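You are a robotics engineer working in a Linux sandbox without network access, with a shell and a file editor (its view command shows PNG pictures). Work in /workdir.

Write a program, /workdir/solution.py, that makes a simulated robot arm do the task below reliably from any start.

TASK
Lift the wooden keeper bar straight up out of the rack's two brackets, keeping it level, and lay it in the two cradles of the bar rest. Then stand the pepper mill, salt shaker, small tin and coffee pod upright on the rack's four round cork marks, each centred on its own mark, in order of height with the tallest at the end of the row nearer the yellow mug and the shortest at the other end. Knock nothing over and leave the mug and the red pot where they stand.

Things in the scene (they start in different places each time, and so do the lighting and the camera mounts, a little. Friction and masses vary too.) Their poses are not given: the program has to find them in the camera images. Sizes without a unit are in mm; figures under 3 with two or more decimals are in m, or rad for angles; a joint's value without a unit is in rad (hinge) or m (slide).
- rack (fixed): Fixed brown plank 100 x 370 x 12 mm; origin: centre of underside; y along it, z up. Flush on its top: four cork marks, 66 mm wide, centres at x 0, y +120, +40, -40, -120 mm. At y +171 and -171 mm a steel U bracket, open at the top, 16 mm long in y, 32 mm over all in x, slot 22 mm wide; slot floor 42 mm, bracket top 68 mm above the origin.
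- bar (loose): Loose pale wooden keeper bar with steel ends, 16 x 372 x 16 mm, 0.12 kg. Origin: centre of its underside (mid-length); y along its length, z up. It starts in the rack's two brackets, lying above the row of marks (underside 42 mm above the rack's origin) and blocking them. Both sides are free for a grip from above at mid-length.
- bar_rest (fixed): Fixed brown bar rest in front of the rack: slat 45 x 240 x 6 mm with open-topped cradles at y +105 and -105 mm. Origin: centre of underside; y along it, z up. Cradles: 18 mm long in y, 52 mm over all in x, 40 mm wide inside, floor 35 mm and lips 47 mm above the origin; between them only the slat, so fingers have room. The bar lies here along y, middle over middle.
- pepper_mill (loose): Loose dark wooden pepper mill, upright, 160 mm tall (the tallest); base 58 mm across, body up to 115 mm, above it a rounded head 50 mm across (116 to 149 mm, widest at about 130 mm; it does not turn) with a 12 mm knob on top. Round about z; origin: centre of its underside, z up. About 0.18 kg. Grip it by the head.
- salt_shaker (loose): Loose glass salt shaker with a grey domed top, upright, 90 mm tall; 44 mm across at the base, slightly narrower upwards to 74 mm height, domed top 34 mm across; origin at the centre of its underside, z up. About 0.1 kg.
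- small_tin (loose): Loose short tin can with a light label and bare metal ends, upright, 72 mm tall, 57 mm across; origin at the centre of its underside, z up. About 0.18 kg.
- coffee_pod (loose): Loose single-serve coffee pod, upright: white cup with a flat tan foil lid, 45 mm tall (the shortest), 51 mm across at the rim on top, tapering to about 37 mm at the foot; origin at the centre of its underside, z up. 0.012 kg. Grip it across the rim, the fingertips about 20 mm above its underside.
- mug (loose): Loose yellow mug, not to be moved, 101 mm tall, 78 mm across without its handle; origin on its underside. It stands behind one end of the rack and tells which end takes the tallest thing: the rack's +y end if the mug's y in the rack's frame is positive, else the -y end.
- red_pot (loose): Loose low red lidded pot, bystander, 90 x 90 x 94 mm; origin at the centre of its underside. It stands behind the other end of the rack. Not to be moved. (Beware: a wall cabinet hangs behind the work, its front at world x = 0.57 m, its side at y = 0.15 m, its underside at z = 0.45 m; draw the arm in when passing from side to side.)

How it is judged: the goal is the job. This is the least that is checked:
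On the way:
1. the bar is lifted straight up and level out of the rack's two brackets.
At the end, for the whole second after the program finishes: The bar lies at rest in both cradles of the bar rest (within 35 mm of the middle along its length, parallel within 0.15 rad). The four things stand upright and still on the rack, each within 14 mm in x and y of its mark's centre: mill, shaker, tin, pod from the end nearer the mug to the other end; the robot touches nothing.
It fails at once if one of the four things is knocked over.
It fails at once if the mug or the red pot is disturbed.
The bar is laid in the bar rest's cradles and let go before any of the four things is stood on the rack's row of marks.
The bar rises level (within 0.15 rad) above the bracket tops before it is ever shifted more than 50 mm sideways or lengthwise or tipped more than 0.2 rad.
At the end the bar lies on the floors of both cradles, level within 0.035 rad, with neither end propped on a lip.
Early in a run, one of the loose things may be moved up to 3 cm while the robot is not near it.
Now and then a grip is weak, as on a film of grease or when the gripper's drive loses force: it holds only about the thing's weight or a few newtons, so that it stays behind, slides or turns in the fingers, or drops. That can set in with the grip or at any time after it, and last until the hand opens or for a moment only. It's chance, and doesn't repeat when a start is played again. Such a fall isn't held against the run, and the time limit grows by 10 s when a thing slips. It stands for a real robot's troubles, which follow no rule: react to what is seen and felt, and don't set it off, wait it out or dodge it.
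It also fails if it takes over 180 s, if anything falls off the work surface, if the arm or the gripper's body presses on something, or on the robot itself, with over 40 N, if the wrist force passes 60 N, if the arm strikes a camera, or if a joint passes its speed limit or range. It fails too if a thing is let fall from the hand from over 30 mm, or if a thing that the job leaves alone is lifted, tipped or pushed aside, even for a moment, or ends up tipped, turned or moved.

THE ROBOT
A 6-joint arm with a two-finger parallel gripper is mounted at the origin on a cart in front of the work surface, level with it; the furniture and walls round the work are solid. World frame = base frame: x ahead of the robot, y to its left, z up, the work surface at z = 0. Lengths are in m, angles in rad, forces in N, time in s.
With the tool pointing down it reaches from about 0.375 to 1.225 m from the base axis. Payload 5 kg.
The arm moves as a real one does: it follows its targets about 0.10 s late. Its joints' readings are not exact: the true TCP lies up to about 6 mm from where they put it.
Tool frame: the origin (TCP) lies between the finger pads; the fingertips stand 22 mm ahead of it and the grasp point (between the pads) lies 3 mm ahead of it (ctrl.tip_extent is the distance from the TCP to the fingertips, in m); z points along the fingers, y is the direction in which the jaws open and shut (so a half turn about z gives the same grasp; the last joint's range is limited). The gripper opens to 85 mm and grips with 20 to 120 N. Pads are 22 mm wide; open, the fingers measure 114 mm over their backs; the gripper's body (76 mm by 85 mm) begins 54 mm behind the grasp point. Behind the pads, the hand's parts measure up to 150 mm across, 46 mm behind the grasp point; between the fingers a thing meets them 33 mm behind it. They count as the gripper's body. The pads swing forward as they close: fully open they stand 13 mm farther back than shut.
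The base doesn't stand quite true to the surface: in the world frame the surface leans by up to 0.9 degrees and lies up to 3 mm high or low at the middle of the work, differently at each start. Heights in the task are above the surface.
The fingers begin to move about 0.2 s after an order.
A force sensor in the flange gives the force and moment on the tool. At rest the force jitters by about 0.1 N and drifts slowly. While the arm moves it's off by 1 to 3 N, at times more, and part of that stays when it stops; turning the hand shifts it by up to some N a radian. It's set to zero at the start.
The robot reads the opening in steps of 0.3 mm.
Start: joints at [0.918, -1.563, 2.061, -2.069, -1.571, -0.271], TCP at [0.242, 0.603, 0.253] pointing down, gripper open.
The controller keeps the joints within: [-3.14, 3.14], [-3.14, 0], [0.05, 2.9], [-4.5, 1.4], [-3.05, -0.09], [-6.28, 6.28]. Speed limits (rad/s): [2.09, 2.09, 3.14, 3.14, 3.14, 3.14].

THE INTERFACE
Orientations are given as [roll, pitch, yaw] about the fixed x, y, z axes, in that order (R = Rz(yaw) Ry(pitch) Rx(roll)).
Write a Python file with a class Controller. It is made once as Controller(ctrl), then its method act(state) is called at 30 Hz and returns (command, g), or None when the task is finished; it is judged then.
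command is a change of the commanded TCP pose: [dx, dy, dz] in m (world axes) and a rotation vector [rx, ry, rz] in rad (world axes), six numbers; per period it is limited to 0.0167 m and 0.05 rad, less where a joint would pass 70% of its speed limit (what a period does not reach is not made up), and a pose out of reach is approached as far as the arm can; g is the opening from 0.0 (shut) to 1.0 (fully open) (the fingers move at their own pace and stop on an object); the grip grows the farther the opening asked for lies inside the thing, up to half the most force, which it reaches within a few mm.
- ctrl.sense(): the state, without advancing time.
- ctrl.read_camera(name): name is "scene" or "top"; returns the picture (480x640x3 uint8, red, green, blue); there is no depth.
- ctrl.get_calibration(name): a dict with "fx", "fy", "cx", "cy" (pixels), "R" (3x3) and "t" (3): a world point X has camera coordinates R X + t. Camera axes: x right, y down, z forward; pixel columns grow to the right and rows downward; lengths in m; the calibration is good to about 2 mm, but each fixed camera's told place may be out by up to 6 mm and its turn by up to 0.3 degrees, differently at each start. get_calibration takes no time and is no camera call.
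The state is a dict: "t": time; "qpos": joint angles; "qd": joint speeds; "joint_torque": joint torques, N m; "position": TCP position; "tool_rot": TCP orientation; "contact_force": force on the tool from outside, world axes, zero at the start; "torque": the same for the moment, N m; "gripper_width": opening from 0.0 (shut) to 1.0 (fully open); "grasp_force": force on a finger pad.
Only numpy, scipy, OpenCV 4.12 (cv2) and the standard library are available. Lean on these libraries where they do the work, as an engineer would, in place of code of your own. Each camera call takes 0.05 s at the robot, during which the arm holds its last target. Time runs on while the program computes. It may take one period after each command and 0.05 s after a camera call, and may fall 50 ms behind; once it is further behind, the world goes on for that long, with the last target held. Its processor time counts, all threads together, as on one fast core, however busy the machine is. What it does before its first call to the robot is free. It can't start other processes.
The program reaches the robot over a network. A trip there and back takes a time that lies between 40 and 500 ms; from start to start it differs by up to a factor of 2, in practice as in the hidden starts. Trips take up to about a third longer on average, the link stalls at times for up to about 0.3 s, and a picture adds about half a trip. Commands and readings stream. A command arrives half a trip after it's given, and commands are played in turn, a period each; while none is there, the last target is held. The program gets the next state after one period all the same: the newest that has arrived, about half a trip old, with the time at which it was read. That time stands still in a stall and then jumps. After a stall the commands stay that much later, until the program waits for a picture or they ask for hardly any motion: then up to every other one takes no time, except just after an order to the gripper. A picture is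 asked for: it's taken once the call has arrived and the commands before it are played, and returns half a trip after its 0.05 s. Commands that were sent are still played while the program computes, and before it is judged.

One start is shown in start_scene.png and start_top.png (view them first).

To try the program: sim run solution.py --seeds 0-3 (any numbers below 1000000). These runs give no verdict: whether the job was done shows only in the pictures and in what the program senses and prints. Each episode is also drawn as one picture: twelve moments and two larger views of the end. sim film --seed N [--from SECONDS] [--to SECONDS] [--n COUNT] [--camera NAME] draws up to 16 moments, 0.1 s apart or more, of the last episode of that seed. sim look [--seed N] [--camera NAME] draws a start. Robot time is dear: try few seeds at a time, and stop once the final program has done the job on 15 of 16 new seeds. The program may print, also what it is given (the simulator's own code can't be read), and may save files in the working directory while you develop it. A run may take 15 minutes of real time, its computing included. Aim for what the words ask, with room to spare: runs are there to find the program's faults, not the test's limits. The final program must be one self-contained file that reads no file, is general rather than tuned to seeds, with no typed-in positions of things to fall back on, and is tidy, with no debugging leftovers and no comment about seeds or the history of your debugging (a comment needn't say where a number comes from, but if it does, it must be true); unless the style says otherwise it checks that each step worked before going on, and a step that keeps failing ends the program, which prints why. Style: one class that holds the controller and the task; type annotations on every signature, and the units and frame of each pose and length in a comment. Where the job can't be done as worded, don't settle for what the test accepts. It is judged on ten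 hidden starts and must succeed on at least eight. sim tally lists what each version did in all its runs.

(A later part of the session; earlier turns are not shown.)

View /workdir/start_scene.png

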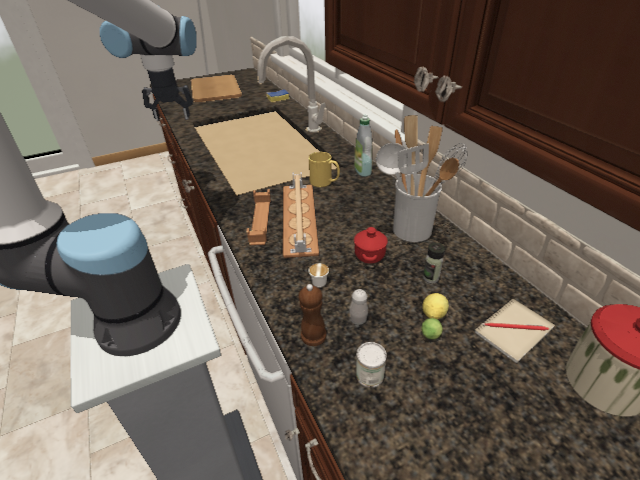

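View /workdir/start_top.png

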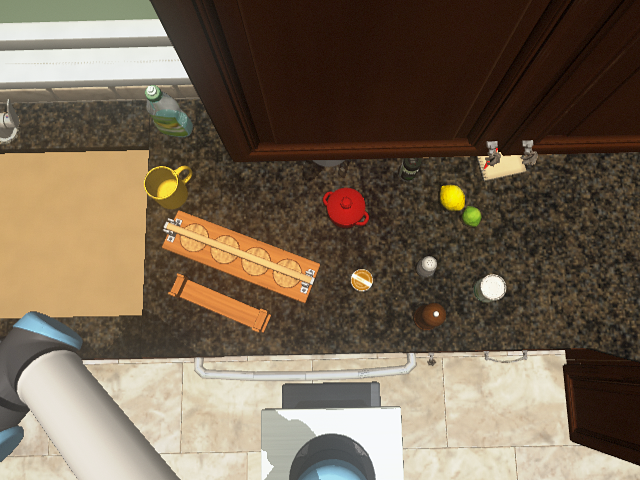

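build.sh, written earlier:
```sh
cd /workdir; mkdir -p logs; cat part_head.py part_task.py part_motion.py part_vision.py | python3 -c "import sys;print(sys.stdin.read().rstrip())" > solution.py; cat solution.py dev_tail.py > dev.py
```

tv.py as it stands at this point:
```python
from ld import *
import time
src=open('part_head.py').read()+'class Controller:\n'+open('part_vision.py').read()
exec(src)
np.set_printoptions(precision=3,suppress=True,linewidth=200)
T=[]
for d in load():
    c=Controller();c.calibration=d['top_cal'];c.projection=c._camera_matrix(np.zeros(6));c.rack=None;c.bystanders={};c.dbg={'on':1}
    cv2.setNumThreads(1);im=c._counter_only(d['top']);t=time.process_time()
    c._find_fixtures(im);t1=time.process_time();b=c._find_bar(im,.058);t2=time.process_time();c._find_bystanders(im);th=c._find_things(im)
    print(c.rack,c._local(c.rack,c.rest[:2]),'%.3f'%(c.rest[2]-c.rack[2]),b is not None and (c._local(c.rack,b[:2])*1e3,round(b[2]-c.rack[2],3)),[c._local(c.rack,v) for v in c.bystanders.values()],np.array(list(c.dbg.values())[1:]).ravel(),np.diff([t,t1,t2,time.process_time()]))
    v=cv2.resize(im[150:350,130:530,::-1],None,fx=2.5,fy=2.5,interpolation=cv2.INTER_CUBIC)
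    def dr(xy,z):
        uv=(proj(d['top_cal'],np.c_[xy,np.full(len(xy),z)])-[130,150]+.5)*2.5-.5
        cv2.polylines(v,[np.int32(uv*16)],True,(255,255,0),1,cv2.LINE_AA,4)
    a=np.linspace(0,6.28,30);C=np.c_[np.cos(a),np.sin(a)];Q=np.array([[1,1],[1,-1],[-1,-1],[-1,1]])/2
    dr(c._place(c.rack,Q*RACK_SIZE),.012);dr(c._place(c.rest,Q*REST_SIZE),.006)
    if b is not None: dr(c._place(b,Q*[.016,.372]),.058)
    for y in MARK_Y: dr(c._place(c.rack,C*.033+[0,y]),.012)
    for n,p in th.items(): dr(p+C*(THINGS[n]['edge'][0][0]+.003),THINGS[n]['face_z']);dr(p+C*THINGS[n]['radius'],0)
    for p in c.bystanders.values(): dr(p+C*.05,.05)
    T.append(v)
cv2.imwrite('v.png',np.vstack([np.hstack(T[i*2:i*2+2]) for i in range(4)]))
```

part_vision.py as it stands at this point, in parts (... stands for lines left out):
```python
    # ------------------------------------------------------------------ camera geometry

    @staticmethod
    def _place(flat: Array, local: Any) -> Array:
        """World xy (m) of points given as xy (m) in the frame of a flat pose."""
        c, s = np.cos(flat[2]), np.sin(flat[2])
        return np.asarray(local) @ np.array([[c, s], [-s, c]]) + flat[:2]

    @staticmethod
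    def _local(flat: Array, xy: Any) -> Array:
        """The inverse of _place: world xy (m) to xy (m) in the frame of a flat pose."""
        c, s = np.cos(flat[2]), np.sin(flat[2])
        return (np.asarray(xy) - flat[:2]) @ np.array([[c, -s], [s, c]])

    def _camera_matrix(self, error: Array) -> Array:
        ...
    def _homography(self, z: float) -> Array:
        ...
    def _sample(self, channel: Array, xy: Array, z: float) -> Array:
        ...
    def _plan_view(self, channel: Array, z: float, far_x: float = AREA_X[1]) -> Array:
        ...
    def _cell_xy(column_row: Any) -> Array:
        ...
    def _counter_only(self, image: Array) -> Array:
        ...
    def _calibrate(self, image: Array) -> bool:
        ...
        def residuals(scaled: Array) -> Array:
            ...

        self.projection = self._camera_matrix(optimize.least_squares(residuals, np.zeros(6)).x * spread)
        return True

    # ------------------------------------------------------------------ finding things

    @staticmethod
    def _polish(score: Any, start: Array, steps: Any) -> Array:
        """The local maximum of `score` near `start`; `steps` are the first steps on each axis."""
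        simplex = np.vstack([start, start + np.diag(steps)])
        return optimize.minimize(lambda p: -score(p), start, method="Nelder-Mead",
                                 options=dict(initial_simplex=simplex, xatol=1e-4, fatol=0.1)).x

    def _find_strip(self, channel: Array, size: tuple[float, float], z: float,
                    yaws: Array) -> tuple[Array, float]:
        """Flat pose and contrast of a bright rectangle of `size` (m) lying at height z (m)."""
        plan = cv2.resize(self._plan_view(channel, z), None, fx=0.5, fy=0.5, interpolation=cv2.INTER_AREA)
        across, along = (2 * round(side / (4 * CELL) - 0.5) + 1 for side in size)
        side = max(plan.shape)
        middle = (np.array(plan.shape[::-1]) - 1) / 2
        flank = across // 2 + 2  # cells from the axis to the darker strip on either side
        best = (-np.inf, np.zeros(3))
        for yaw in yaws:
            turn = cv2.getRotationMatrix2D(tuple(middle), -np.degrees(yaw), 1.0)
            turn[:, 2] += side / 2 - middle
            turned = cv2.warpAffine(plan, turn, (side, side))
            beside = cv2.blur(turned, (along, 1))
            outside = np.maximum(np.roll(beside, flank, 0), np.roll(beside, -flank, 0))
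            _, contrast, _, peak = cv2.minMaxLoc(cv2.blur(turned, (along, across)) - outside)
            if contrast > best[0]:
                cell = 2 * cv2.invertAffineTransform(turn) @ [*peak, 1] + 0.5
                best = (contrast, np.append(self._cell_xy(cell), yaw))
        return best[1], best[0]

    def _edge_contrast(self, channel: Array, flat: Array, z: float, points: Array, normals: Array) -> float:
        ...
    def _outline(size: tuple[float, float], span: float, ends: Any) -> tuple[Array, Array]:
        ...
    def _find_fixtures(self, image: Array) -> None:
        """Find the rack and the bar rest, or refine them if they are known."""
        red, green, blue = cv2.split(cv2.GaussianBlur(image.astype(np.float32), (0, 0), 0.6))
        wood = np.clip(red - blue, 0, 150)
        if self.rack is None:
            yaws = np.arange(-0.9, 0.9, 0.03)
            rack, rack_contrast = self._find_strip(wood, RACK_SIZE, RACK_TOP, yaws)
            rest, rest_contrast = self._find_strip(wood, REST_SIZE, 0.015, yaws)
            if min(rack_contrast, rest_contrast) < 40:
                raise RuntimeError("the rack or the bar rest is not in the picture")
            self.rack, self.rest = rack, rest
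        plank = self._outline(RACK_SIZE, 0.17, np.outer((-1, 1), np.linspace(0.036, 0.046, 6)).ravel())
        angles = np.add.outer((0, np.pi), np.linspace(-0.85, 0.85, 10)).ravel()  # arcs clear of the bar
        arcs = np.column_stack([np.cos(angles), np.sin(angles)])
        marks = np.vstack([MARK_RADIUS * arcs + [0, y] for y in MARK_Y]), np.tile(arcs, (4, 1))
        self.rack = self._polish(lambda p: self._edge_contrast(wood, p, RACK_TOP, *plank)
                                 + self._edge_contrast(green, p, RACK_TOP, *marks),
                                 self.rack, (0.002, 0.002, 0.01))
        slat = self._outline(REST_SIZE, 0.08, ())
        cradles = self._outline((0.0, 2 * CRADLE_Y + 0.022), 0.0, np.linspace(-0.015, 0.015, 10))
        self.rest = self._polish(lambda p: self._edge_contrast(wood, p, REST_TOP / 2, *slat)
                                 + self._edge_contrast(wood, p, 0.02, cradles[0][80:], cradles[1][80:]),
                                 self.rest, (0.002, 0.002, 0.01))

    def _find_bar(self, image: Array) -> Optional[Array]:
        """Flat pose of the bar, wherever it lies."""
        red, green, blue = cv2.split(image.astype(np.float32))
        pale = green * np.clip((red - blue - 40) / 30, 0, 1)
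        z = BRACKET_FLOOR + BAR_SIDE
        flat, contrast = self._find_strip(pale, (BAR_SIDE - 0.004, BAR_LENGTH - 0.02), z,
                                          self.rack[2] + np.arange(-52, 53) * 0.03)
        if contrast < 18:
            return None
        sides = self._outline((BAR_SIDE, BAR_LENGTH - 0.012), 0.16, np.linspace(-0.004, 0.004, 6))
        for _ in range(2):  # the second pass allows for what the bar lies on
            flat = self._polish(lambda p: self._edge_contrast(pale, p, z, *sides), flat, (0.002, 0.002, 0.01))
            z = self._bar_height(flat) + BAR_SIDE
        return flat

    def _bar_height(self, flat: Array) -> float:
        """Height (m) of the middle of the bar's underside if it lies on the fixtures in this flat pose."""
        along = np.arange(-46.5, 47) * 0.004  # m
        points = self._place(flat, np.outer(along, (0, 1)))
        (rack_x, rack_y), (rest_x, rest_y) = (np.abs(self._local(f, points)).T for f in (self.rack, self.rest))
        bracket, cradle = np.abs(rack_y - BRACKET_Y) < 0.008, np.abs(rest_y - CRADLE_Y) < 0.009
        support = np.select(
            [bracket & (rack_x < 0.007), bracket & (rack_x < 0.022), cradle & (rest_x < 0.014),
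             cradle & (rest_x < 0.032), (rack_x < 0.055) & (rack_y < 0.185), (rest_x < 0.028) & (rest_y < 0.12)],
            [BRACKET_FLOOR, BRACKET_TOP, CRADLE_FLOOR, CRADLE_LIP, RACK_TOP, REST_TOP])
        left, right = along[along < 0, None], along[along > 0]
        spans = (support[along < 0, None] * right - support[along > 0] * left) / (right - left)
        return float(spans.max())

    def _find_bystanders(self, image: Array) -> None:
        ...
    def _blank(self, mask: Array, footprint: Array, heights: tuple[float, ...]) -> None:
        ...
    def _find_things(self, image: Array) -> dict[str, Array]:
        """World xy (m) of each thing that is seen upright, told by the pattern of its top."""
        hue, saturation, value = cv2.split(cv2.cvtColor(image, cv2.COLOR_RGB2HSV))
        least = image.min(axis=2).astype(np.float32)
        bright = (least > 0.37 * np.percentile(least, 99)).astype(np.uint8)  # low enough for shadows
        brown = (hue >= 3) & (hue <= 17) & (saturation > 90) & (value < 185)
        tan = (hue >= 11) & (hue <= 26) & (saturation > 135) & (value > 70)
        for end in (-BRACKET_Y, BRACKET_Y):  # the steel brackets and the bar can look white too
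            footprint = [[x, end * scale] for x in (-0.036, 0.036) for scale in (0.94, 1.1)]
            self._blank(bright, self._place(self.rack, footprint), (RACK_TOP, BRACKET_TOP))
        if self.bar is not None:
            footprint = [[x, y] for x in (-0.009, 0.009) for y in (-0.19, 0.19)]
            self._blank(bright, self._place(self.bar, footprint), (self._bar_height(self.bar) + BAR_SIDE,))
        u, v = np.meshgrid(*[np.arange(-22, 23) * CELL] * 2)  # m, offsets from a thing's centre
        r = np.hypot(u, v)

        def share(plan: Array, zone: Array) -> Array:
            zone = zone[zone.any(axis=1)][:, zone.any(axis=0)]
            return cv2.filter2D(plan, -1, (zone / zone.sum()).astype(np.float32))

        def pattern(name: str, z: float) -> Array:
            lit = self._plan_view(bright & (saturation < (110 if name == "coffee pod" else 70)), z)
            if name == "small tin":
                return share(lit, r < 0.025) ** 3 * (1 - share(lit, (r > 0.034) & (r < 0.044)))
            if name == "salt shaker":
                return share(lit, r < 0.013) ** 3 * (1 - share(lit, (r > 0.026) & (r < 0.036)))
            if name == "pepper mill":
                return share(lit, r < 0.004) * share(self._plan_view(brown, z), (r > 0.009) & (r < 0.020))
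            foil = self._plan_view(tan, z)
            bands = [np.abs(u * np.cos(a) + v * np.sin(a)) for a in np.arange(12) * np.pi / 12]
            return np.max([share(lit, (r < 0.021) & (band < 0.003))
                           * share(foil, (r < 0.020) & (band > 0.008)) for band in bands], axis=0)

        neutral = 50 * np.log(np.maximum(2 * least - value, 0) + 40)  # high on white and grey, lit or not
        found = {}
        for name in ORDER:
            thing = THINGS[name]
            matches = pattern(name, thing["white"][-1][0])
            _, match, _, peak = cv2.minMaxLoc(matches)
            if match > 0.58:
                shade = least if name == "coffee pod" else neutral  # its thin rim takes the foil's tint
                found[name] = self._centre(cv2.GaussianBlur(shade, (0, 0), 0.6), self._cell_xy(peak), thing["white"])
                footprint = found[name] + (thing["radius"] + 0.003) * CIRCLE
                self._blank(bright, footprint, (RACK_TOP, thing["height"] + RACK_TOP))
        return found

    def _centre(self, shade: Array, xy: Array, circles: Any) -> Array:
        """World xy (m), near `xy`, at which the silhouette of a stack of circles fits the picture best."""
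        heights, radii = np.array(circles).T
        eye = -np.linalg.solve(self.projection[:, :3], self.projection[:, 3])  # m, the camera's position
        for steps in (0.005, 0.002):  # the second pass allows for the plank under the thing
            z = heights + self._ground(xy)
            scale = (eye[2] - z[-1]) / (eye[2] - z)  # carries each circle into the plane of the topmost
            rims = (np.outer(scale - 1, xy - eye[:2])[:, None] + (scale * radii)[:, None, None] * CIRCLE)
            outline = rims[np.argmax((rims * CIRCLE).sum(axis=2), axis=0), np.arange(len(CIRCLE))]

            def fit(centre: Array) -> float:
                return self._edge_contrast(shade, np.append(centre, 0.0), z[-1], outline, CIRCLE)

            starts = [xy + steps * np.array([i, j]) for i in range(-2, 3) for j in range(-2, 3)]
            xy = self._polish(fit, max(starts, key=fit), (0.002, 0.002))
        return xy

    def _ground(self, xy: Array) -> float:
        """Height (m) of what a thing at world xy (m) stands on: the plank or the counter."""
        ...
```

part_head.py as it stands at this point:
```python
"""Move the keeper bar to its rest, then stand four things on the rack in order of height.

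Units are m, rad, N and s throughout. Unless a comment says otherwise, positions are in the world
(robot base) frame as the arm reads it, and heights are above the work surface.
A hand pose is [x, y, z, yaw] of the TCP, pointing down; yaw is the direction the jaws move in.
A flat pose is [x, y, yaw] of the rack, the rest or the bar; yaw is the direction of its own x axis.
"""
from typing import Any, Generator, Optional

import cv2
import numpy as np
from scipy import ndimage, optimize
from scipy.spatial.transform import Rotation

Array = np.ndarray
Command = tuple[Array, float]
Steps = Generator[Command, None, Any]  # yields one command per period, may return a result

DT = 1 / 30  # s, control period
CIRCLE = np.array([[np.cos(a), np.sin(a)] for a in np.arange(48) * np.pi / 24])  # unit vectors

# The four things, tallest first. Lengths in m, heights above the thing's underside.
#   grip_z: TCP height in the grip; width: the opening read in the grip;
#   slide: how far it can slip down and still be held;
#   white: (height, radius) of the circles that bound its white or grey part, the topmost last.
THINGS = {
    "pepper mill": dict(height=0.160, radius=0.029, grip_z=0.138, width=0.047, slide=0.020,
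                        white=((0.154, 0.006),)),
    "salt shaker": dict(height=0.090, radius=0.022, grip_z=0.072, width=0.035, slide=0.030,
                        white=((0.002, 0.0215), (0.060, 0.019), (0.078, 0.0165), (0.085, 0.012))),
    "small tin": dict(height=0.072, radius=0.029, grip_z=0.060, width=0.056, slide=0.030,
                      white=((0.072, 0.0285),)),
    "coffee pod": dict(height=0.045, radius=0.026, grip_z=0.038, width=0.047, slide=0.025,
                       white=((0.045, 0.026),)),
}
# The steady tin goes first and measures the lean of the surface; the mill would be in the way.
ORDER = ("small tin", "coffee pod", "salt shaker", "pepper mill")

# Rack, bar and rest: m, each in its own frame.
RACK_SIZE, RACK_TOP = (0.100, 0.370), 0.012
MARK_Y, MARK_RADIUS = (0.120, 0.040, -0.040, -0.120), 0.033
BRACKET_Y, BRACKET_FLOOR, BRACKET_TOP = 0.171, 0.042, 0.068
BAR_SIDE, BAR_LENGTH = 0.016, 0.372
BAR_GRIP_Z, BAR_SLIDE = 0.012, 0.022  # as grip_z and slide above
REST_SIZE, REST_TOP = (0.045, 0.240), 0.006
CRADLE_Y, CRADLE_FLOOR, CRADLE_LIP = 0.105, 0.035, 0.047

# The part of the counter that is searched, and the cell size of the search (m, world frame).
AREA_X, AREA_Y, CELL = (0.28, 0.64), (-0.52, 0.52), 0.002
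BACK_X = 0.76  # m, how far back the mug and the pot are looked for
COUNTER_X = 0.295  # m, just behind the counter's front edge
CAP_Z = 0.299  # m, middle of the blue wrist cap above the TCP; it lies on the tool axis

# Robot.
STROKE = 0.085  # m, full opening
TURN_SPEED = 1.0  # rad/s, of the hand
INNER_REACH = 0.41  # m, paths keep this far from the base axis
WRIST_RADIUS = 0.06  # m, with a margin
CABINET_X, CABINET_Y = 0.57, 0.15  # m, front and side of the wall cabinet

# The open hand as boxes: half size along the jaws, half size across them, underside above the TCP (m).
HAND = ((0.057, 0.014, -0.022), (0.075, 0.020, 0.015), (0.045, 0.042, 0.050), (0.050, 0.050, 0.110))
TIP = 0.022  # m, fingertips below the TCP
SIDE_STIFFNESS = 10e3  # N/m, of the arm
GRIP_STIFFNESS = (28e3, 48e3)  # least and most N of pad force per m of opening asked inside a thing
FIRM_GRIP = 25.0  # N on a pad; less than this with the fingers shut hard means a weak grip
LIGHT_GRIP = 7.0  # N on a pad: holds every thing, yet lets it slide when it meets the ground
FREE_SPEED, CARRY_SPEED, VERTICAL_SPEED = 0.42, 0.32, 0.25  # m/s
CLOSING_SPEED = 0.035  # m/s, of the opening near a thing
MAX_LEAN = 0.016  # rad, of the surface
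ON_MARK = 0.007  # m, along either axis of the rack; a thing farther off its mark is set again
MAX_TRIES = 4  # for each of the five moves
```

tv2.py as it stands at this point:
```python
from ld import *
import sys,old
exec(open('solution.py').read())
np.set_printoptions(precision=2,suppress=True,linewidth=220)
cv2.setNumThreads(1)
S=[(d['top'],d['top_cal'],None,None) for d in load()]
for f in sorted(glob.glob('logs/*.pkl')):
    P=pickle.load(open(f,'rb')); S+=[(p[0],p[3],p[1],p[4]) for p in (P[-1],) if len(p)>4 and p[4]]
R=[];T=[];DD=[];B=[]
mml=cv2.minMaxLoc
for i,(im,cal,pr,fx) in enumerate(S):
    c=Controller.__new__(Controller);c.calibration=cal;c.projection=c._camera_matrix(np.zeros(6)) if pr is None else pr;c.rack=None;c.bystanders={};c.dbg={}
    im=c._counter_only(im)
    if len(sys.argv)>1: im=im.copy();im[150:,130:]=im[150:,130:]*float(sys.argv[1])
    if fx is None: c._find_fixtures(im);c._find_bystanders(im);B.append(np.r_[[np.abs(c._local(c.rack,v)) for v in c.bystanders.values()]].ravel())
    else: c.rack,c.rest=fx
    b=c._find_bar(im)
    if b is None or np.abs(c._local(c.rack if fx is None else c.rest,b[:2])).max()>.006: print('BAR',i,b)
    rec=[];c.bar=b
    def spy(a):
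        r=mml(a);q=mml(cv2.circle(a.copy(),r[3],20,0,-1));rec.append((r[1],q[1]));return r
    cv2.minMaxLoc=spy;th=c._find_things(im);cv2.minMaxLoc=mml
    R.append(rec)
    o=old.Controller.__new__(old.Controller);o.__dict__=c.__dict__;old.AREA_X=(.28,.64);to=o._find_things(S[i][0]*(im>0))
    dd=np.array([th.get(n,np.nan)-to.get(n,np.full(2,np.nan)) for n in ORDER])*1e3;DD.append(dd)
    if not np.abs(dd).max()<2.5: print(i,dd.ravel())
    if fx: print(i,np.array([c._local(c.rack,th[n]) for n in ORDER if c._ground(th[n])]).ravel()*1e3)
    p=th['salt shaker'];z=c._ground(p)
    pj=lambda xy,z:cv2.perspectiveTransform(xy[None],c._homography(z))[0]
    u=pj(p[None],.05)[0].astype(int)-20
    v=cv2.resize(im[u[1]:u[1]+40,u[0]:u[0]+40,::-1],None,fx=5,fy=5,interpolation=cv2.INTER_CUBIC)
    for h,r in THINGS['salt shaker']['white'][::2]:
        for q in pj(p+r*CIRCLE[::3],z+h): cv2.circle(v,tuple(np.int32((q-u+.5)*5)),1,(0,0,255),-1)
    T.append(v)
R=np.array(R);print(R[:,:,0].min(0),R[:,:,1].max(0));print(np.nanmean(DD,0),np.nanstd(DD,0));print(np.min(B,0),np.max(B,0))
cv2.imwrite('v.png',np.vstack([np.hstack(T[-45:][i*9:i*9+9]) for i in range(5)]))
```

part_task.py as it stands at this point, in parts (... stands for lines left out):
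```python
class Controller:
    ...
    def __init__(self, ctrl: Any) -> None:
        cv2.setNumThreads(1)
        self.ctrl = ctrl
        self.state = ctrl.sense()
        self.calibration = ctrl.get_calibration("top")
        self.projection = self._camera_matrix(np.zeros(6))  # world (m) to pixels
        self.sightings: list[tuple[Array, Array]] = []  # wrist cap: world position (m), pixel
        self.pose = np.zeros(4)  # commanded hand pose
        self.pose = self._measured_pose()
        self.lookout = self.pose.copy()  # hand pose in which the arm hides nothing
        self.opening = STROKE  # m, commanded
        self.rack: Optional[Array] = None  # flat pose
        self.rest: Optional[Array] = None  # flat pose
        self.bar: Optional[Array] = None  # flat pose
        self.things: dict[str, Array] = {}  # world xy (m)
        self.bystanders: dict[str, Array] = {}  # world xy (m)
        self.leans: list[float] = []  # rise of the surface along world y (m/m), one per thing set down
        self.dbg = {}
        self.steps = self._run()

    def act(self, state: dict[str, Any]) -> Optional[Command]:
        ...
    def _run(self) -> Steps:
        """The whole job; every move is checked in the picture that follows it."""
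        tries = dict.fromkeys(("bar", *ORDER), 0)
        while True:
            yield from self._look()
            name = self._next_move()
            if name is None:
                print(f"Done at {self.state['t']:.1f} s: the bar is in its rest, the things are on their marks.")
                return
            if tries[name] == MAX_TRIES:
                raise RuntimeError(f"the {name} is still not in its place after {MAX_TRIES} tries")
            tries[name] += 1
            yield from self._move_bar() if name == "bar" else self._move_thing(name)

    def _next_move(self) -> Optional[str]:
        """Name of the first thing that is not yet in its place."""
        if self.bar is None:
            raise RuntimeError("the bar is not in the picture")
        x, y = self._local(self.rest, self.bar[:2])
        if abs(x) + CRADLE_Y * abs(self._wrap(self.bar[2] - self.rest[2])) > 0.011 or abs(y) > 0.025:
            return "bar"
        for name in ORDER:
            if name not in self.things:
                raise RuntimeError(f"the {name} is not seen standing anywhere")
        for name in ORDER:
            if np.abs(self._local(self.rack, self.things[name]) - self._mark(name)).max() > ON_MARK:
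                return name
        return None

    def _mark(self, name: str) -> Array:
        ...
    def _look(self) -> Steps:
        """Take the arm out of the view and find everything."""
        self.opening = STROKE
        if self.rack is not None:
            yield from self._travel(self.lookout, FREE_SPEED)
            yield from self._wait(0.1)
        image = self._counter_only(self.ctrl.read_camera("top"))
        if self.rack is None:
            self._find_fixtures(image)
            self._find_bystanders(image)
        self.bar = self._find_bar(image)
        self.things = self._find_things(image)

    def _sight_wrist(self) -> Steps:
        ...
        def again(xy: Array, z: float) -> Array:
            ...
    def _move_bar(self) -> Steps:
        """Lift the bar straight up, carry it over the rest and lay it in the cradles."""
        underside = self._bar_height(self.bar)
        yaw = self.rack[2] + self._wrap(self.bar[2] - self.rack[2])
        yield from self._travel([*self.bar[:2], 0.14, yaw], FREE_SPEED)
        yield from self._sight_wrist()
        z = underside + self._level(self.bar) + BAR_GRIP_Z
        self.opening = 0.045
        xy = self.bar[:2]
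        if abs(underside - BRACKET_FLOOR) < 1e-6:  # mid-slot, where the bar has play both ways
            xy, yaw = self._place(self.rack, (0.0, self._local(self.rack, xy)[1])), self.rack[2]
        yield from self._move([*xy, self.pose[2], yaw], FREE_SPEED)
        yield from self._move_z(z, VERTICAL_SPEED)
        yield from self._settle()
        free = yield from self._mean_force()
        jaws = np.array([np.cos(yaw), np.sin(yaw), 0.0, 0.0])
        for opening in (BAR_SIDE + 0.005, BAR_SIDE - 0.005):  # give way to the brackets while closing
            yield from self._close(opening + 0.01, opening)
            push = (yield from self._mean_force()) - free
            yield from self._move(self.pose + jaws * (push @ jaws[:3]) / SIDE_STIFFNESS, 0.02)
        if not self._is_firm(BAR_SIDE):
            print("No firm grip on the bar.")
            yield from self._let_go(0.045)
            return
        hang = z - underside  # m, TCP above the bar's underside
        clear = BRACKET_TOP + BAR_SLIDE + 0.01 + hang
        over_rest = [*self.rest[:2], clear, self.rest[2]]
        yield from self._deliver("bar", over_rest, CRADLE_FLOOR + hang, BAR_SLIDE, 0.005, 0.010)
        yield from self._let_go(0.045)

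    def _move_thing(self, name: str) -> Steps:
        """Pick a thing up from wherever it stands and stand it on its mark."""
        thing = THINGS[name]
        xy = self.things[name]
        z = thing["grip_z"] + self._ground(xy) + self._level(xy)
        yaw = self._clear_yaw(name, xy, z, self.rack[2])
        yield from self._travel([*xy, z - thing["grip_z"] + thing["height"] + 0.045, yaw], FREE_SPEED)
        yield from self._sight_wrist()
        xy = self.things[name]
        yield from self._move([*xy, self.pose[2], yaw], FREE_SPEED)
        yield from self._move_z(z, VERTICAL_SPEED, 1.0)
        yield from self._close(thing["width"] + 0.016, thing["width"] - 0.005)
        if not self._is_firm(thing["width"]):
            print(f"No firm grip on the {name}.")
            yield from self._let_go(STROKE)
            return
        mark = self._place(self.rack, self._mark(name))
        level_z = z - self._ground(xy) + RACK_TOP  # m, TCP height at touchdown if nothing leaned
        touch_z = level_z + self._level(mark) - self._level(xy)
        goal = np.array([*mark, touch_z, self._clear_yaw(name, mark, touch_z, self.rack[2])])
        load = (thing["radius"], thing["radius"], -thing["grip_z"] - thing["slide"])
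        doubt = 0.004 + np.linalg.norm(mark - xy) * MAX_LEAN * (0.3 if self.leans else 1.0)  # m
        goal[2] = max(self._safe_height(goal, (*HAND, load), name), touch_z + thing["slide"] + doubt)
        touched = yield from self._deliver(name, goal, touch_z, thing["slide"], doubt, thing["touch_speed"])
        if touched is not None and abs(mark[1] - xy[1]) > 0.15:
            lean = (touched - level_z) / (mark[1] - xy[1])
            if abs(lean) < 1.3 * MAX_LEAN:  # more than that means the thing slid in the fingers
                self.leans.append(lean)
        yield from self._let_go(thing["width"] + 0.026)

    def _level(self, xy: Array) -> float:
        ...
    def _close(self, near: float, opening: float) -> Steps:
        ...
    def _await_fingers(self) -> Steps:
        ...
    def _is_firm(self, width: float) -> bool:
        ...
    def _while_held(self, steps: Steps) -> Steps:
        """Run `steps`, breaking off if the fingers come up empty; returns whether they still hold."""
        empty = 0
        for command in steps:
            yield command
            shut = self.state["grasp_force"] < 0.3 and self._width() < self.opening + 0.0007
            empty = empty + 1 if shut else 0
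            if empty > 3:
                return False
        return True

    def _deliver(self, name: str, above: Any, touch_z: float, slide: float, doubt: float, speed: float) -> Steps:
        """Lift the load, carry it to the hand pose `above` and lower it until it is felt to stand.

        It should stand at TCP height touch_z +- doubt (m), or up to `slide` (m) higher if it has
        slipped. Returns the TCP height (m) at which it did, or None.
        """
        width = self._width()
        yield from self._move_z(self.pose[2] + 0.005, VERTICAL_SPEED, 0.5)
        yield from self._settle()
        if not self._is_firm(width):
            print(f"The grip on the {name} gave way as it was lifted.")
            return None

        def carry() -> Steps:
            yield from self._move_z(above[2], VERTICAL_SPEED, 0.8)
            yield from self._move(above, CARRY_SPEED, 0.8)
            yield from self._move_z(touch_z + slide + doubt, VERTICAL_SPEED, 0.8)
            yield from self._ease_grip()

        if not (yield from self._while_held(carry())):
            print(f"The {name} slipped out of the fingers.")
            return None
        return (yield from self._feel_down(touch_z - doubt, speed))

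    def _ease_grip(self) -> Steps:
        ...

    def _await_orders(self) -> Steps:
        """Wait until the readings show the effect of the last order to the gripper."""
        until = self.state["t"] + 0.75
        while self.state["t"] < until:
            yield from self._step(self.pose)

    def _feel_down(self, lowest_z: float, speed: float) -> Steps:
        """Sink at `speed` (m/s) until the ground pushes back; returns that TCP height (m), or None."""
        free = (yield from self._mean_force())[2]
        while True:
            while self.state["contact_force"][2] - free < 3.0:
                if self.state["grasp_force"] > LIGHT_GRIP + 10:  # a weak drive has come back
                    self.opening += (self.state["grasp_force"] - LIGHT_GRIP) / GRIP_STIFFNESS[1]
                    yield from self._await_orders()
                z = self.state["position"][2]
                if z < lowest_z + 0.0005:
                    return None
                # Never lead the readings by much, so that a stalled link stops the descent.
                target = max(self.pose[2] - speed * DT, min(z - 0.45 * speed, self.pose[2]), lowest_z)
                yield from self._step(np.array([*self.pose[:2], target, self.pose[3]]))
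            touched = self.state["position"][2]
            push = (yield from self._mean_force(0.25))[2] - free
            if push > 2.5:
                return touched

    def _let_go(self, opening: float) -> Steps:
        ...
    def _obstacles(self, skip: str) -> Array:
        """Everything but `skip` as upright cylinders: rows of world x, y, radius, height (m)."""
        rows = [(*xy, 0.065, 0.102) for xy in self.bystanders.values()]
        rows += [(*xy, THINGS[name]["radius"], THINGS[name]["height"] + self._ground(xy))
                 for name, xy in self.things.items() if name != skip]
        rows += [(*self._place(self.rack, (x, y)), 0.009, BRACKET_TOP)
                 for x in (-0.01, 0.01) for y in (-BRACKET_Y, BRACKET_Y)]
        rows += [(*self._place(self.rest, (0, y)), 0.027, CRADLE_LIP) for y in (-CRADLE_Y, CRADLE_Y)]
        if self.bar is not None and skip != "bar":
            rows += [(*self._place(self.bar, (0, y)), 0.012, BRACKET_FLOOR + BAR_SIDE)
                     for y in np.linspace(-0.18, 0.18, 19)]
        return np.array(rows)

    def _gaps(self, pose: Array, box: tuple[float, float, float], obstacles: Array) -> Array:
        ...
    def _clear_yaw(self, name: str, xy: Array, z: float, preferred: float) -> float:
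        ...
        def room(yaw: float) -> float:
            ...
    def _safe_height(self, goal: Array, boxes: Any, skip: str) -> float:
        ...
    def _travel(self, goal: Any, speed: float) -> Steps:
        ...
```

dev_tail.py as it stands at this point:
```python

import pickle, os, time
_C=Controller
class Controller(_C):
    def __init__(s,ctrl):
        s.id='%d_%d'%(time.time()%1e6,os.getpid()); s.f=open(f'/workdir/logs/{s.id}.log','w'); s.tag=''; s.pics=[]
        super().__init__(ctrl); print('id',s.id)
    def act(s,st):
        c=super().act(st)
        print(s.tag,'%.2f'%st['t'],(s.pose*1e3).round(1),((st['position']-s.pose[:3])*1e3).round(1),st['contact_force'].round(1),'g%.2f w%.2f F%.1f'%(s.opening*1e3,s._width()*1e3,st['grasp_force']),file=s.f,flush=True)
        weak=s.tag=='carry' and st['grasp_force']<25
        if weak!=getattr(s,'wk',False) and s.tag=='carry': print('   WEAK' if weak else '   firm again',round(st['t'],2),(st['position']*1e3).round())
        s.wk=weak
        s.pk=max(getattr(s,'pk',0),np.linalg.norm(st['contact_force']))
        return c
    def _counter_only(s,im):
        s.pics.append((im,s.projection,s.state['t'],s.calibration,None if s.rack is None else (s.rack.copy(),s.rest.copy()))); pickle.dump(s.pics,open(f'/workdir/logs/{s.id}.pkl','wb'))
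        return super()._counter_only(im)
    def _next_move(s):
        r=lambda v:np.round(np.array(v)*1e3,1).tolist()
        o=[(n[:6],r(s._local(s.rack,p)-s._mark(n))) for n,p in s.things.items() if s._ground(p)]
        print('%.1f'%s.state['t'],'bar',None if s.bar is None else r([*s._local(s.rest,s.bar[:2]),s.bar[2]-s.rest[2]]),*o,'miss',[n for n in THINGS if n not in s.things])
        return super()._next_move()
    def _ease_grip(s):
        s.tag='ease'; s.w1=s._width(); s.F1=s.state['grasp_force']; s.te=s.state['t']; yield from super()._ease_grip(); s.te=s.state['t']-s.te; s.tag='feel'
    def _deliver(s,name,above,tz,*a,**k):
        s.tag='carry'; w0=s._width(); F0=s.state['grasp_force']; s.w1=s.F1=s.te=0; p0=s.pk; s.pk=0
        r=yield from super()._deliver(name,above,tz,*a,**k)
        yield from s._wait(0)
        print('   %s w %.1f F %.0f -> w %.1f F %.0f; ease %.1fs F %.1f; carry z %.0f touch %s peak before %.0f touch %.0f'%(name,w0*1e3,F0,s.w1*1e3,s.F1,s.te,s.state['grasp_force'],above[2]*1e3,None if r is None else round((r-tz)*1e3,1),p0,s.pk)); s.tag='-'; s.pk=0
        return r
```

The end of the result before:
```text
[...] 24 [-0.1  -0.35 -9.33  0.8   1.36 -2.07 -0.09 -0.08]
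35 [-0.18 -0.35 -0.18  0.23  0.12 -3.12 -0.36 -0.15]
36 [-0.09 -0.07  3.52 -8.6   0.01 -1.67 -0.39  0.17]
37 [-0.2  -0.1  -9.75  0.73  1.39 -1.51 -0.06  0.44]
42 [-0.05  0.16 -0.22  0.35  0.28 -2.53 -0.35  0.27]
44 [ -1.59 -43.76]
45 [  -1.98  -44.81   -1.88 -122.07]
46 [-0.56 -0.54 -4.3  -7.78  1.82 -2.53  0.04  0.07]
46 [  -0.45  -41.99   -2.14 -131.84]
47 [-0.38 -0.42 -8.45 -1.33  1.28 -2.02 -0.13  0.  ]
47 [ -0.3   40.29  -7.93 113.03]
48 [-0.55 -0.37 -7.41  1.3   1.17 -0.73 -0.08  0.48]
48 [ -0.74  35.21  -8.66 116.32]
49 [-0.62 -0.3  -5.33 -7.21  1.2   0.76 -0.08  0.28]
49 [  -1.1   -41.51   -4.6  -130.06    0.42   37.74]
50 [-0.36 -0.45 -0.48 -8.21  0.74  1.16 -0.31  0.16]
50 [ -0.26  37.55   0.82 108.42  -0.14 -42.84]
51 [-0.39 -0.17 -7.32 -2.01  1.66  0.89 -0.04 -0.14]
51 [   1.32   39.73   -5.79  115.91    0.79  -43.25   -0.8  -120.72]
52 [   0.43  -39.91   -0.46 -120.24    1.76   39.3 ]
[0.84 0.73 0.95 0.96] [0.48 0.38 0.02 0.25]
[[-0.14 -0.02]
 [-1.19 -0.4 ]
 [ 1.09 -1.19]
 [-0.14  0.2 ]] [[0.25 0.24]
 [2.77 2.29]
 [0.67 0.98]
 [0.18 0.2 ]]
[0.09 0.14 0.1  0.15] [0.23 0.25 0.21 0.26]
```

```bash
cd /workdir; python3 - <<'E'
s=open('part_vision.py').read()
s=s.replace("        pale = green * np.clip((red - blue - 40) / 30, 0, 1)\n","        pale = 255 * green / (red + 1) * ((red > 100) & (blue < 0.78 * red))  # how yellow wood is, lit or not\n")
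s=s.replace("if contrast < 18:","self.dbg['c'] = contrast\n        if contrast < 8:")
s=s.replace('''                shade = least if name == "coffee pod" else neutral  # its thin rim takes the foil's tint
                found[name] = self._centre(cv2.GaussianBlur(shade, (0, 0), 0.6), self._cell_xy(peak), thing["white"])
''','''                rim_only = name == "coffee pod"
                shade = cv2.GaussianBlur(least if rim_only else neutral, (0, 0), 0.6)
                found[name] = self._centre(shade, self._cell_xy(peak), thing["white"], rim_only)
''')
s=s.replace("xy: Array, circles: Any) -> Array:","xy: Array, circles: Any, rim_only: bool) -> Array:")
s=s.replace('''fits the picture best."""''','''fits the picture best.

        The shape is bright in `shade`: all of it, or with `rim_only` just a thin line round it.
        """''')
s=s.replace('''                return self._edge_contrast(shade, np.append(centre, 0.0), z[-1], outline, CIRCLE)
''','''                flat = np.append(centre, 0.0)
                inner = self._edge_contrast(shade, flat, z[-1], outline - 0.004 * CIRCLE, -CIRCLE) if rim_only else 0
                return self._edge_contrast(shade, flat, z[-1], outline, CIRCLE) + inner
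''')
s=s.replace("for steps in (0.005, 0.002):","for _ in range(2):").replace("starts = [xy + steps * np.array([i, j]) for i in range(-2, 3) for j in range(-2, 3)]","starts = [xy + CELL * np.array([i, j]) for i in range(-3, 4) for j in range(-3, 4)]")
open('part_vision.py','w').write(s)
E
sed -i 's/white=((0.045, 0.026),)/white=((0.045, 0.0265),)/' part_head.py
sh build.sh; sed -i "s/    p=th\['salt shaker'\];/    CC.append(c.dbg['c']);p=th.get('salt shaker',c.rack[:2]);/; s/^R=\[\];/CC=[];R=[];/" tv2.py; echo "print(np.array(CC))" >> tv2.py
python3 tv2.py 0.58 > o1.txt 2>&1 & python3 tv2.py > o2.txt; wait; cat o1.txt; echo; cat o2.txt
```

```text
11 [-0.25 -0.06 -0.01  0.03 -0.55 -2.72 -0.46  0.22]
12 [ 0.12 -0.   -7.44  4.63  0.91 -0.97  0.02  0.35]
17 [ 0.35  0.   -0.05  0.1    nan   nan  0.21  0.32]
20 [-0.32 -0.12  0.16 -0.03  2.62 -1.05 -0.14 -0.04]
22 [-0.23 -0.2   0.11  0.02  1.1  -2.72 -0.21 -0.47]
24 [-0.1  -0.33 -9.11  0.76  1.36 -1.83 -0.04 -0.09]
BAR 30 [ 0.59  0.46 -0.33]
Traceback (most recent call last):
  File "/workdir/tv2.py", line 15, in <module>
    if fx is None: c._find_fixtures(im);c._find_bystanders(im);B.append(np.r_[[np.abs(c._local(c.rack,v)) for v in c.bystanders.values()]].ravel())
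                   ~~~~~~~~~~~~~~~~^^^^
  File "<string>", line 596, in _find_fixtures
RuntimeError: the rack or the bar rest is not in the picture

11 [-0.26 -0.03  0.01  0.07 -0.49 -2.76 -0.55  0.21]
12 [ 0.05 -0.03 -7.51  4.62  1.   -1.06  0.03  0.31]
BAR 17 [0.64 0.52 0.02]
17 [ 0.41  0.05 -0.05  0.1    nan   nan  0.17  0.33]
20 [-0.32 -0.01  0.16 -0.03  2.86 -1.04 -0.12 -0.06]
22 [-0.23 -0.2   0.11  0.02  1.15 -2.77 -0.26 -0.46]
24 [-0.11 -0.34 -9.11  0.76  1.37 -2.06 -0.06 -0.08]
BAR 30 [ 0.63  0.51 -0.06]
BAR 35 [ 0.64  0.52 -0.01]
35 [-0.15 -0.36  0.01 -0.13  0.11 -3.12 -0.36 -0.15]
36 [-0.09 -0.07  3.85 -8.58  0.01 -1.67 -0.38  0.18]
37 [-0.2  -0.1  -9.46  0.65  1.4  -1.55 -0.08  0.52]
42 [-0.05  0.16  0.02 -0.04  0.23 -2.55 -0.36  0.34]
44 [ -1.6  -43.71]
45 [  -1.98  -44.81   -1.91 -121.9 ]
46 [  -0.45  -41.99   -1.09 -122.92]
47 [ -0.3   40.29  -0.54 117.36]
48 [ -0.73  35.29  -1.15 117.34]
49 [  -1.1   -41.51   -0.52 -122.08    0.38   37.79]
50 [ -0.26  37.55  -0.07 116.58  -0.14 -42.84]
51 [   1.32   39.73    0.53  120.11    0.75  -43.24   -0.8  -120.72]
52 [   0.49  -39.92   -0.03 -120.19    1.76   39.28]
[0.84 0.73 0.95 0.96] [0.48 0.55 0.02 0.25]
[[-0.14 -0.02]
 [-0.4  -0.06]
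 [ 1.09 -1.18]
 [-0.15  0.2 ]] [[0.26 0.24]
 [2.11 1.35]
 [0.66 0.97]
 [0.18 0.2 ]]
[0.09 0.14 0.1  0.15] [0.23 0.25 0.21 0.26]
[ 60.26  45.73  66.21  60.91  71.32  56.95  66.49  60.62  70.46  53.09  49.37  61.06  70.45  56.27  56.45  60.96  61.63  51.86  66.87  60.71  57.73  72.23  44.99  47.03  47.57  55.75  80.01  61.76  49.42  35.95  47.19
  65.15  53.62  56.84  59.17  48.71  61.72  49.01  49.99  41.05  47.63  49.77  63.56  53.93  89.19 105.13 118.3  108.91  95.61 109.79 108.49  97.34 103.88]
```

```bash
cd /workdir; python3 - <<'E'
s=open('part_vision.py').read()
s=s.replace('''            beside = cv2.blur(turned, (along, 1))
            outside = np.maximum(np.roll(beside, flank, 0), np.roll(beside, -flank, 0))
            _, contrast, _, peak = cv2.minMaxLoc(cv2.blur(turned, (along, across)) - outside)
''','''            lines = cv2.blur(turned, (along // 2 | 1, 1))
            half = cv2.blur(lines, (1, across)) - np.maximum(np.roll(lines, flank, 0), np.roll(lines, -flank, 0))
            both_halves = np.minimum(np.roll(half, along // 4, 1), np.roll(half, -(along // 4), 1))
            _, contrast, _, peak = cv2.minMaxLoc(both_halves)
''').replace("rest_contrast) < 40","rest_contrast) < 20").replace("if contrast < 8","if contrast < 12")
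open('part_vision.py','w').write(s)
E
sh build.sh
cat >> tv2.py <<'E'
E
sed -i "s/    T.append(v)/    if i in (12,24,36,37) and len(sys.argv)==1:\n        p=th['coffee pod'];u=pj(p[None],.045)[0].astype(int)-20;v=cv2.resize(im[u[1]:u[1]+40,u[0]:u[0]+40,::-1],None,fx=10,fy=10,interpolation=cv2.INTER_CUBIC)\n        for pp,col in ((p,(0,0,255)),(to['coffee pod'],(0,255,0))):\n            for q in pj(pp+.0255*CIRCLE,.045): cv2.circle(v,tuple(np.int32((q-u+.5)*10)),2,col,-1)\n        T.append(v)/; s/^cv2.imwrite.*/if T: cv2.imwrite('v.png',np.hstack(T))/" tv2.py
python3 tv2.py 0.58 > o1.txt 2>&1 & python3 tv2.py > o2.txt; wait; grep -E 'BAR|^\[|Err' o1.txt; echo; grep -E 'BAR|^\[|^  ' o2.txt
```

View /workdir/v.png

```text
BAR 6 [ 0.5   0.21 -0.28]
BAR 35 [ 0.44  0.15 -0.34]
BAR 42 [ 0.5   0.22 -0.35]
BAR 43 [ 0.5   0.2  -0.28]
BAR 48 [ 0.38  0.26 -0.36]
BAR 51 [ 0.39  0.26 -0.36]
[0.85 0.71 0.01 0.93] [0.07 0.35 0.01 0.6 ]
[[-0.13 -0.04]
[0.09 0.14 0.11 0.16] [0.23 0.25 0.21 0.26]
[ 64.52  50.85  74.89  61.05  68.04  57.05  66.05  62.9   67.2   40.43  56.66  63.44  72.55  59.17  49.83  63.77  64.12  58.78  60.    65.72  63.85  80.21  50.58  62.13  49.96  58.29  70.57  61.39  44.    57.14  37.83

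BAR 6 [ 0.5   0.21 -0.29]
BAR 42 [ 0.5   0.22 -0.36]
BAR 43 [ 0.5   0.2  -0.28]
BAR 51 [ 0.39  0.25 -0.36]
[0.84 0.73 0.95 0.96] [0.48 0.38 0.02 0.36]
[[-0.14 -0.02]
[0.09 0.14 0.1  0.15] [0.23 0.25 0.21 0.26]
[ 57.52  38.31  62.4   55.24  65.85  53.32  63.19  55.06  65.9   40.09  45.12  52.04  67.68  51.95  46.91  53.05  57.59  45.91  62.11  58.44  57.    68.16  38.97  37.45  40.31  49.49  74.41  59.6   46.04  31.38  36.91
  61.72  52.5   49.43  54.6   37.21  54.51  41.75  47.03  36.34  38.77  45.91  58.86  49.59  84.87  91.45 100.39 103.62  94.84  91.43  94.58  96.66 101.23]
```

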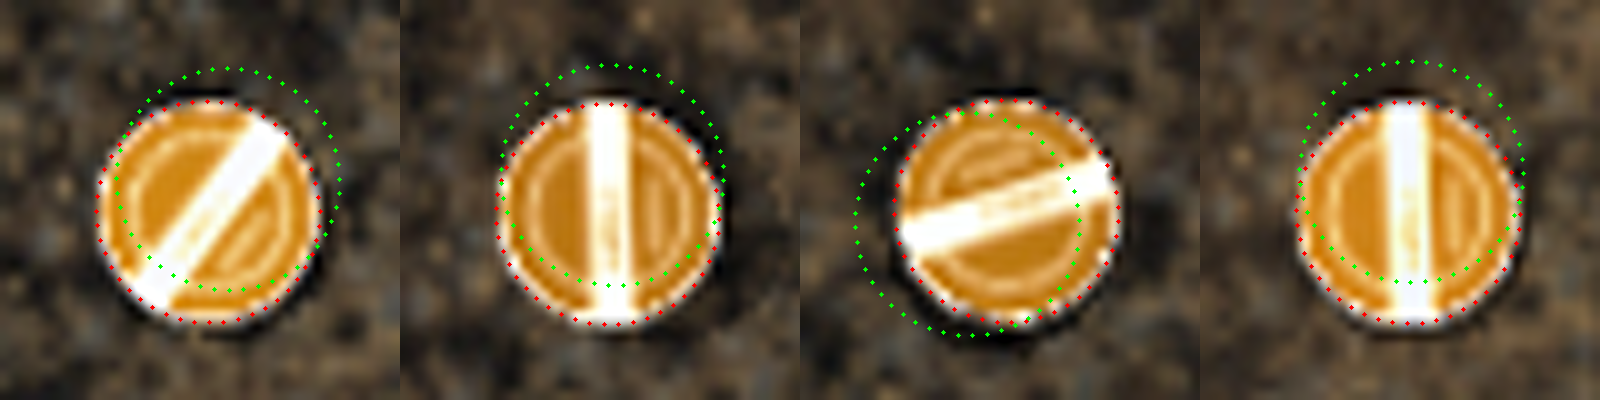

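```bash
cd /workdir; python3 - <<'E'
s=open('part_vision.py').read()
a=s.index('    @staticmethod\n    def _outline');b=s.index('    def _bar_height')
s=s[:a]+'''    def _fit_rectangle(self, flat: Array, sides: Score, ends: Score) -> Array:
        """Refine a flat pose: `sides` scores its place across and its yaw, `ends` its place lengthwise."""
        for reach in (0.03, 0.004):
            start = flat
            across, turn = self._polish(lambda p: sides(np.append(self._place(start, (p[0], 0)), start[2] + p[1])),
                                        np.zeros(2), (0.002, 0.01))
            flat = max((np.append(self._place(start, (across, y)), start[2] + turn)
                        for y in np.linspace(-reach, reach, 41)), key=ends)
        return flat

    def _sides(self, channel: Array, z: float, half_width: float, span: float) -> Score:
        """Scores a flat pose by the edges at x = +-half_width, y within +-span, height z (all m)."""
        points = np.array([(x, y) for x in (-half_width, half_width) for y in np.linspace(-span, span, 40)])
        return lambda flat: self._edge_contrast(channel, flat, z, points, np.sign(points) * (1, 0))

    def _ends(self, channel: Array, z: float, half_length: float, xs: Array) -> Score:
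        """Scores a flat pose by the edges at y = +-half_length, x = +-xs, height z (all m)."""
        points = np.array([(x, y) for x in (*-xs, *xs) for y in (-half_length, half_length)])
        return lambda flat: self._edge_contrast(channel, flat, z, points, np.sign(points) * (0, 1))

    def _find_fixtures(self, image: Array) -> None:
        """Find the rack and the bar rest."""
        red, green, blue = cv2.split(cv2.GaussianBlur(image.astype(np.float32), (0, 0), 0.6))
        wood = np.clip(red - blue, 0, 150)
        yaws = np.arange(-0.9, 0.9, 0.03)
        rack, rack_contrast = self._find_strip(wood, RACK_SIZE, RACK_TOP, yaws)
        rest, rest_contrast = self._find_strip(wood, REST_SIZE, REST_TOP, yaws)
        if min(rack_contrast, rest_contrast) < 20:
            raise RuntimeError("the rack or the bar rest is not in the picture")
        arcs = CIRCLE[np.abs(CIRCLE[:, 0]) > 0.6]  # the parts of the marks' rims that the bar leaves in view
        marks = np.vstack([MARK_RADIUS * arcs + [0, y] for y in MARK_Y]), np.tile(arcs, (len(MARK_Y), 1))
        corners = self._ends(wood, RACK_TOP, RACK_SIZE[1] / 2, np.linspace(0.036, 0.046, 6))
        self.rack = self._fit_rectangle(rack, self._sides(wood, RACK_TOP, RACK_SIZE[0] / 2, 0.17),
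                                        lambda p: corners(p) + self._edge_contrast(green, p, RACK_TOP, *marks))
        self.rest = self._fit_rectangle(rest, self._sides(wood, REST_TOP / 2, REST_SIZE[0] / 2, 0.08),
                                        self._ends(wood, 0.015, REST_SIZE[1] / 2, np.linspace(0.002, 0.015, 5)))

    def _find_bar(self, image: Array) -> Optional[Array]:
        """Flat pose of the bar, wherever it lies."""
        red, green, blue = cv2.split(image.astype(np.float32))
        pale = 255 * green / (red + 1) * ((red > 100) & (blue < 0.78 * red))  # how yellow wood is, lit or not
        z = BRACKET_FLOOR + BAR_SIDE
        flat, contrast = self._find_strip(pale, (BAR_SIDE - 0.004, BAR_LENGTH - 0.02), z,
                                          self.rack[2] + np.arange(-52, 53) * 0.03)
        if contrast < 12:
            return None
        for _ in range(2):  # the second pass allows for what the bar lies on
            flat = self._fit_rectangle(flat, self._sides(green, z, BAR_SIDE / 2, 0.16),
                                       self._ends(red - blue, z, BAR_LENGTH / 2 - 0.006, np.array([0.001, 0.004])))
            z = self._bar_height(flat) + BAR_SIDE
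        return flat

'''+s[b:]
s=s.replace("def _polish(score: Any,","def _polish(score: Score,")
open('part_vision.py','w').write(s)

s=open('part_head.py').read()
s=s.replace("from typing import Any, Generator","from typing import Any, Callable, Generator").replace("Steps = Gen","Score = Callable[[Array], float]\nSteps = Gen")
s=s.replace("(28e3, 48e3)","(20e3, 48e3)").replace("LIGHT_GRIP = 7.0","LIGHT_GRIP = 6.0").replace("ON_MARK = 0.007","ON_MARK = 0.008")
s=s.replace("CLOSING_SPEED =","SINK_SPEED, TOUCH_SPEED = 0.012, 0.005  # m/s, where a touch is unlikely and where it is expected\nPROBE_SPEED = 0.002  # m/s, when the fingertips themselves are to touch\nCLOSING_SPEED =")
open('part_head.py','w').write(s)

s=open('part_task.py').read()
s=s.replace(', BAR_SLIDE, 0.005, 0.010)',', BAR_SLIDE, doubt)').replace(', doubt, thing["touch_speed"])',', doubt)')
s=s.replace("        self.dbg = {}\n","        self.was_weak = False  # whether the present grip has been felt to weaken\n")
s=s.replace('''        yield from self._move_z(z, VERTICAL_SPEED)
        yield from self._settle()
        free =''','''        beside = self._place(self.bar, [[-0.025, 0.0], [0.025, 0.0]])
        floor_z = max(map(self._ground, beside)) + self._level(xy) + TIP  # m, TCP height with the tips down
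        yield from self._move_z(max(z, floor_z + 0.012), VERTICAL_SPEED)
        yield from self._settle()
        doubt = 0.005  # m
        if z < floor_z + 0.012:  # the bar has fallen and lies low: feel for the ground beside it
            self.opening = 0.034
            yield from self._feel_down(floor_z - 0.008, lambda _: PROBE_SPEED)
            yield from self._move_z(self.pose[2] + 0.003, 0.02)
            z, doubt = floor_z + 0.002, 0.009
            yield from self._settle()
        free =''')
s=s.replace("hang = z - underside  #","hang = z - underside - self._level(xy)  #").replace("CRADLE_FLOOR + hang, BAR","CRADLE_FLOOR + self._level(self.rest) + hang, BAR")
s=s.replace("slide: float, doubt: float, speed: float) -> Steps","slide: float, doubt: float) -> Steps")
s=s.replace('''        width = self._width()
        yield from self._move_z(self.pose[2] + 0.005''','''        width, self.was_weak = self._width(), False
        yield from self._move_z(self.pose[2] + 0.005''')
s=s.replace('''            yield from self._move_z(touch_z + slide + doubt, VERTICAL_SPEED, 0.8)
            yield from self._ease_grip()
''','''            yield from self._move_z(touch_z + slide + doubt, VERTICAL_SPEED, 0.8)
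''')
s=s.replace('''        return (yield from self._feel_down(touch_z - doubt, speed))
''','''        may_have_slid = self.was_weak or abs(self._width() - width) > 0.0012
        slow_z = np.inf if may_have_slid else touch_z + doubt + 0.003  # m
        yield from self._ease_grip()
        return (yield from self._feel_down(touch_z - doubt, lambda z: TOUCH_SPEED if z < slow_z else SINK_SPEED))
''')
s=s.replace('''            shut = self.state''','''            self.was_weak |= self.state["grasp_force"] < FIRM_GRIP
            shut = self.state''')
s=s.replace('''lowest_z: float, speed: float) -> Steps:
        """Sink at `speed` (m/s) until the ground pushes back; returns that TCP height (m), or None."""''','''lowest_z: float, speed_at: Callable[[float], float]) -> Steps:
        """Sink until the ground pushes back and return that TCP height (m), or None at lowest_z (m).

        speed_at gives the speed (m/s) for a commanded TCP height (m).
        """''')
s=s.replace('''                z = self.state["position"][2]
                if z < lowest''','''                z, speed = self.state["position"][2], speed_at(self.pose[2])
                if z < lowest''')
s=s.replace('''        self.bar = self._find_bar(image)
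        self.things = self._find_things(image)
''','''        self.bar = self._find_bar(image)
        self.things = self._find_things(image)
        return [name for name in ORDER if name not in self.things] + ["bar"] * (self.bar is None)
''').replace('"""Take the arm out of the view and find everything."""','"""Take the arm out of the view and find everything; returns the names of what is missing."""')
s=s.replace('''            yield from self._look()
            name =''','''            missing = yield from self._look()
            if missing:  # it may still be rocking
                yield from self._wait(1.5)
                missing = yield from self._look()
            if missing:
                raise RuntimeError(f"the {missing[0]} has toppled or is out of sight")
            name =''')
s=s.replace('''        if self.bar is None:
            raise RuntimeError("the bar is not in the picture")
''','').replace('''        for name in ORDER:
            if name not in self.things:
                raise RuntimeError(f"the {name} is not seen standing anywhere")
''','').replace('if self.bar is not None and skip != "bar":\n            rows += [(*self._place(self.bar, (0, y)), 0.012, BRACKET_FLOOR + BAR_SIDE)\n                     for','rows += [(*self._place(self.bar, (0, y)), 0.012, BRACKET_FLOOR + BAR_SIDE)\n                 for')
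open('part_task.py','w').write(s)
s=open('dev_tail.py').read()
s=s.replace("    def _next_move(s):","""    def _calibrate(s,im):
        r=super()._calibrate(im)
        if not r: cv2.imwrite(f'/workdir/logs/{s.id}_cap.png',im[...,::-1])
        return r
    def _next_move(s):""")
open('dev_tail.py','w').write(s)
E
sh build.sh; sed -i "s/CC.append(c.dbg\['c'\]);/CC.append([*c._local(c.rack if fx is None else c.rest,b[:2])*1e3,*c._local(c.rack,old_rack(c,im))*1e3]);/; s/^mml=/def old_rack(c,im):\n    o=old.Controller.__new__(old.Controller);o.__dict__=dict(c.__dict__);o._find_fixtures(im);return o.rack[:2]\nmml=/; s/print(np.array(CC))/CC=np.array(CC);print(CC.mean(0),CC.std(0),abs(CC).max(0))/" tv2.py
python3 tv2.py 0.58 > o1.txt 2>&1 & python3 tv2.py > o2.txt; wait; grep -E 'BAR|^\[|Err' o1.txt; echo; grep -E 'BAR|^\[|^  ' o2.txt
```

```text
BAR 9 [ 0.54  0.37 -0.17]
BAR 35 [ 0.44  0.14 -0.34]
[0.85 0.71 0.01 0.93] [0.07 0.35 0.01 0.13]
[[-0.13 -0.04]
[0.09 0.14 0.11 0.16] [0.23 0.25 0.21 0.26]
[-0.74  1.51  0.23  0.15] [ 5.95 25.05  0.14  0.14] [ 43.2  162.81   0.49   0.43]

[0.84 0.73 0.95 0.96] [0.48 0.38 0.02 0.25]
[[-0.14 -0.02]
[0.09 0.14 0.1  0.15] [0.23 0.25 0.21 0.26]
[0.09 0.11 0.22 0.14] [0.88 2.27 0.14 0.13] [2.68 4.59 0.5  0.43]
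```

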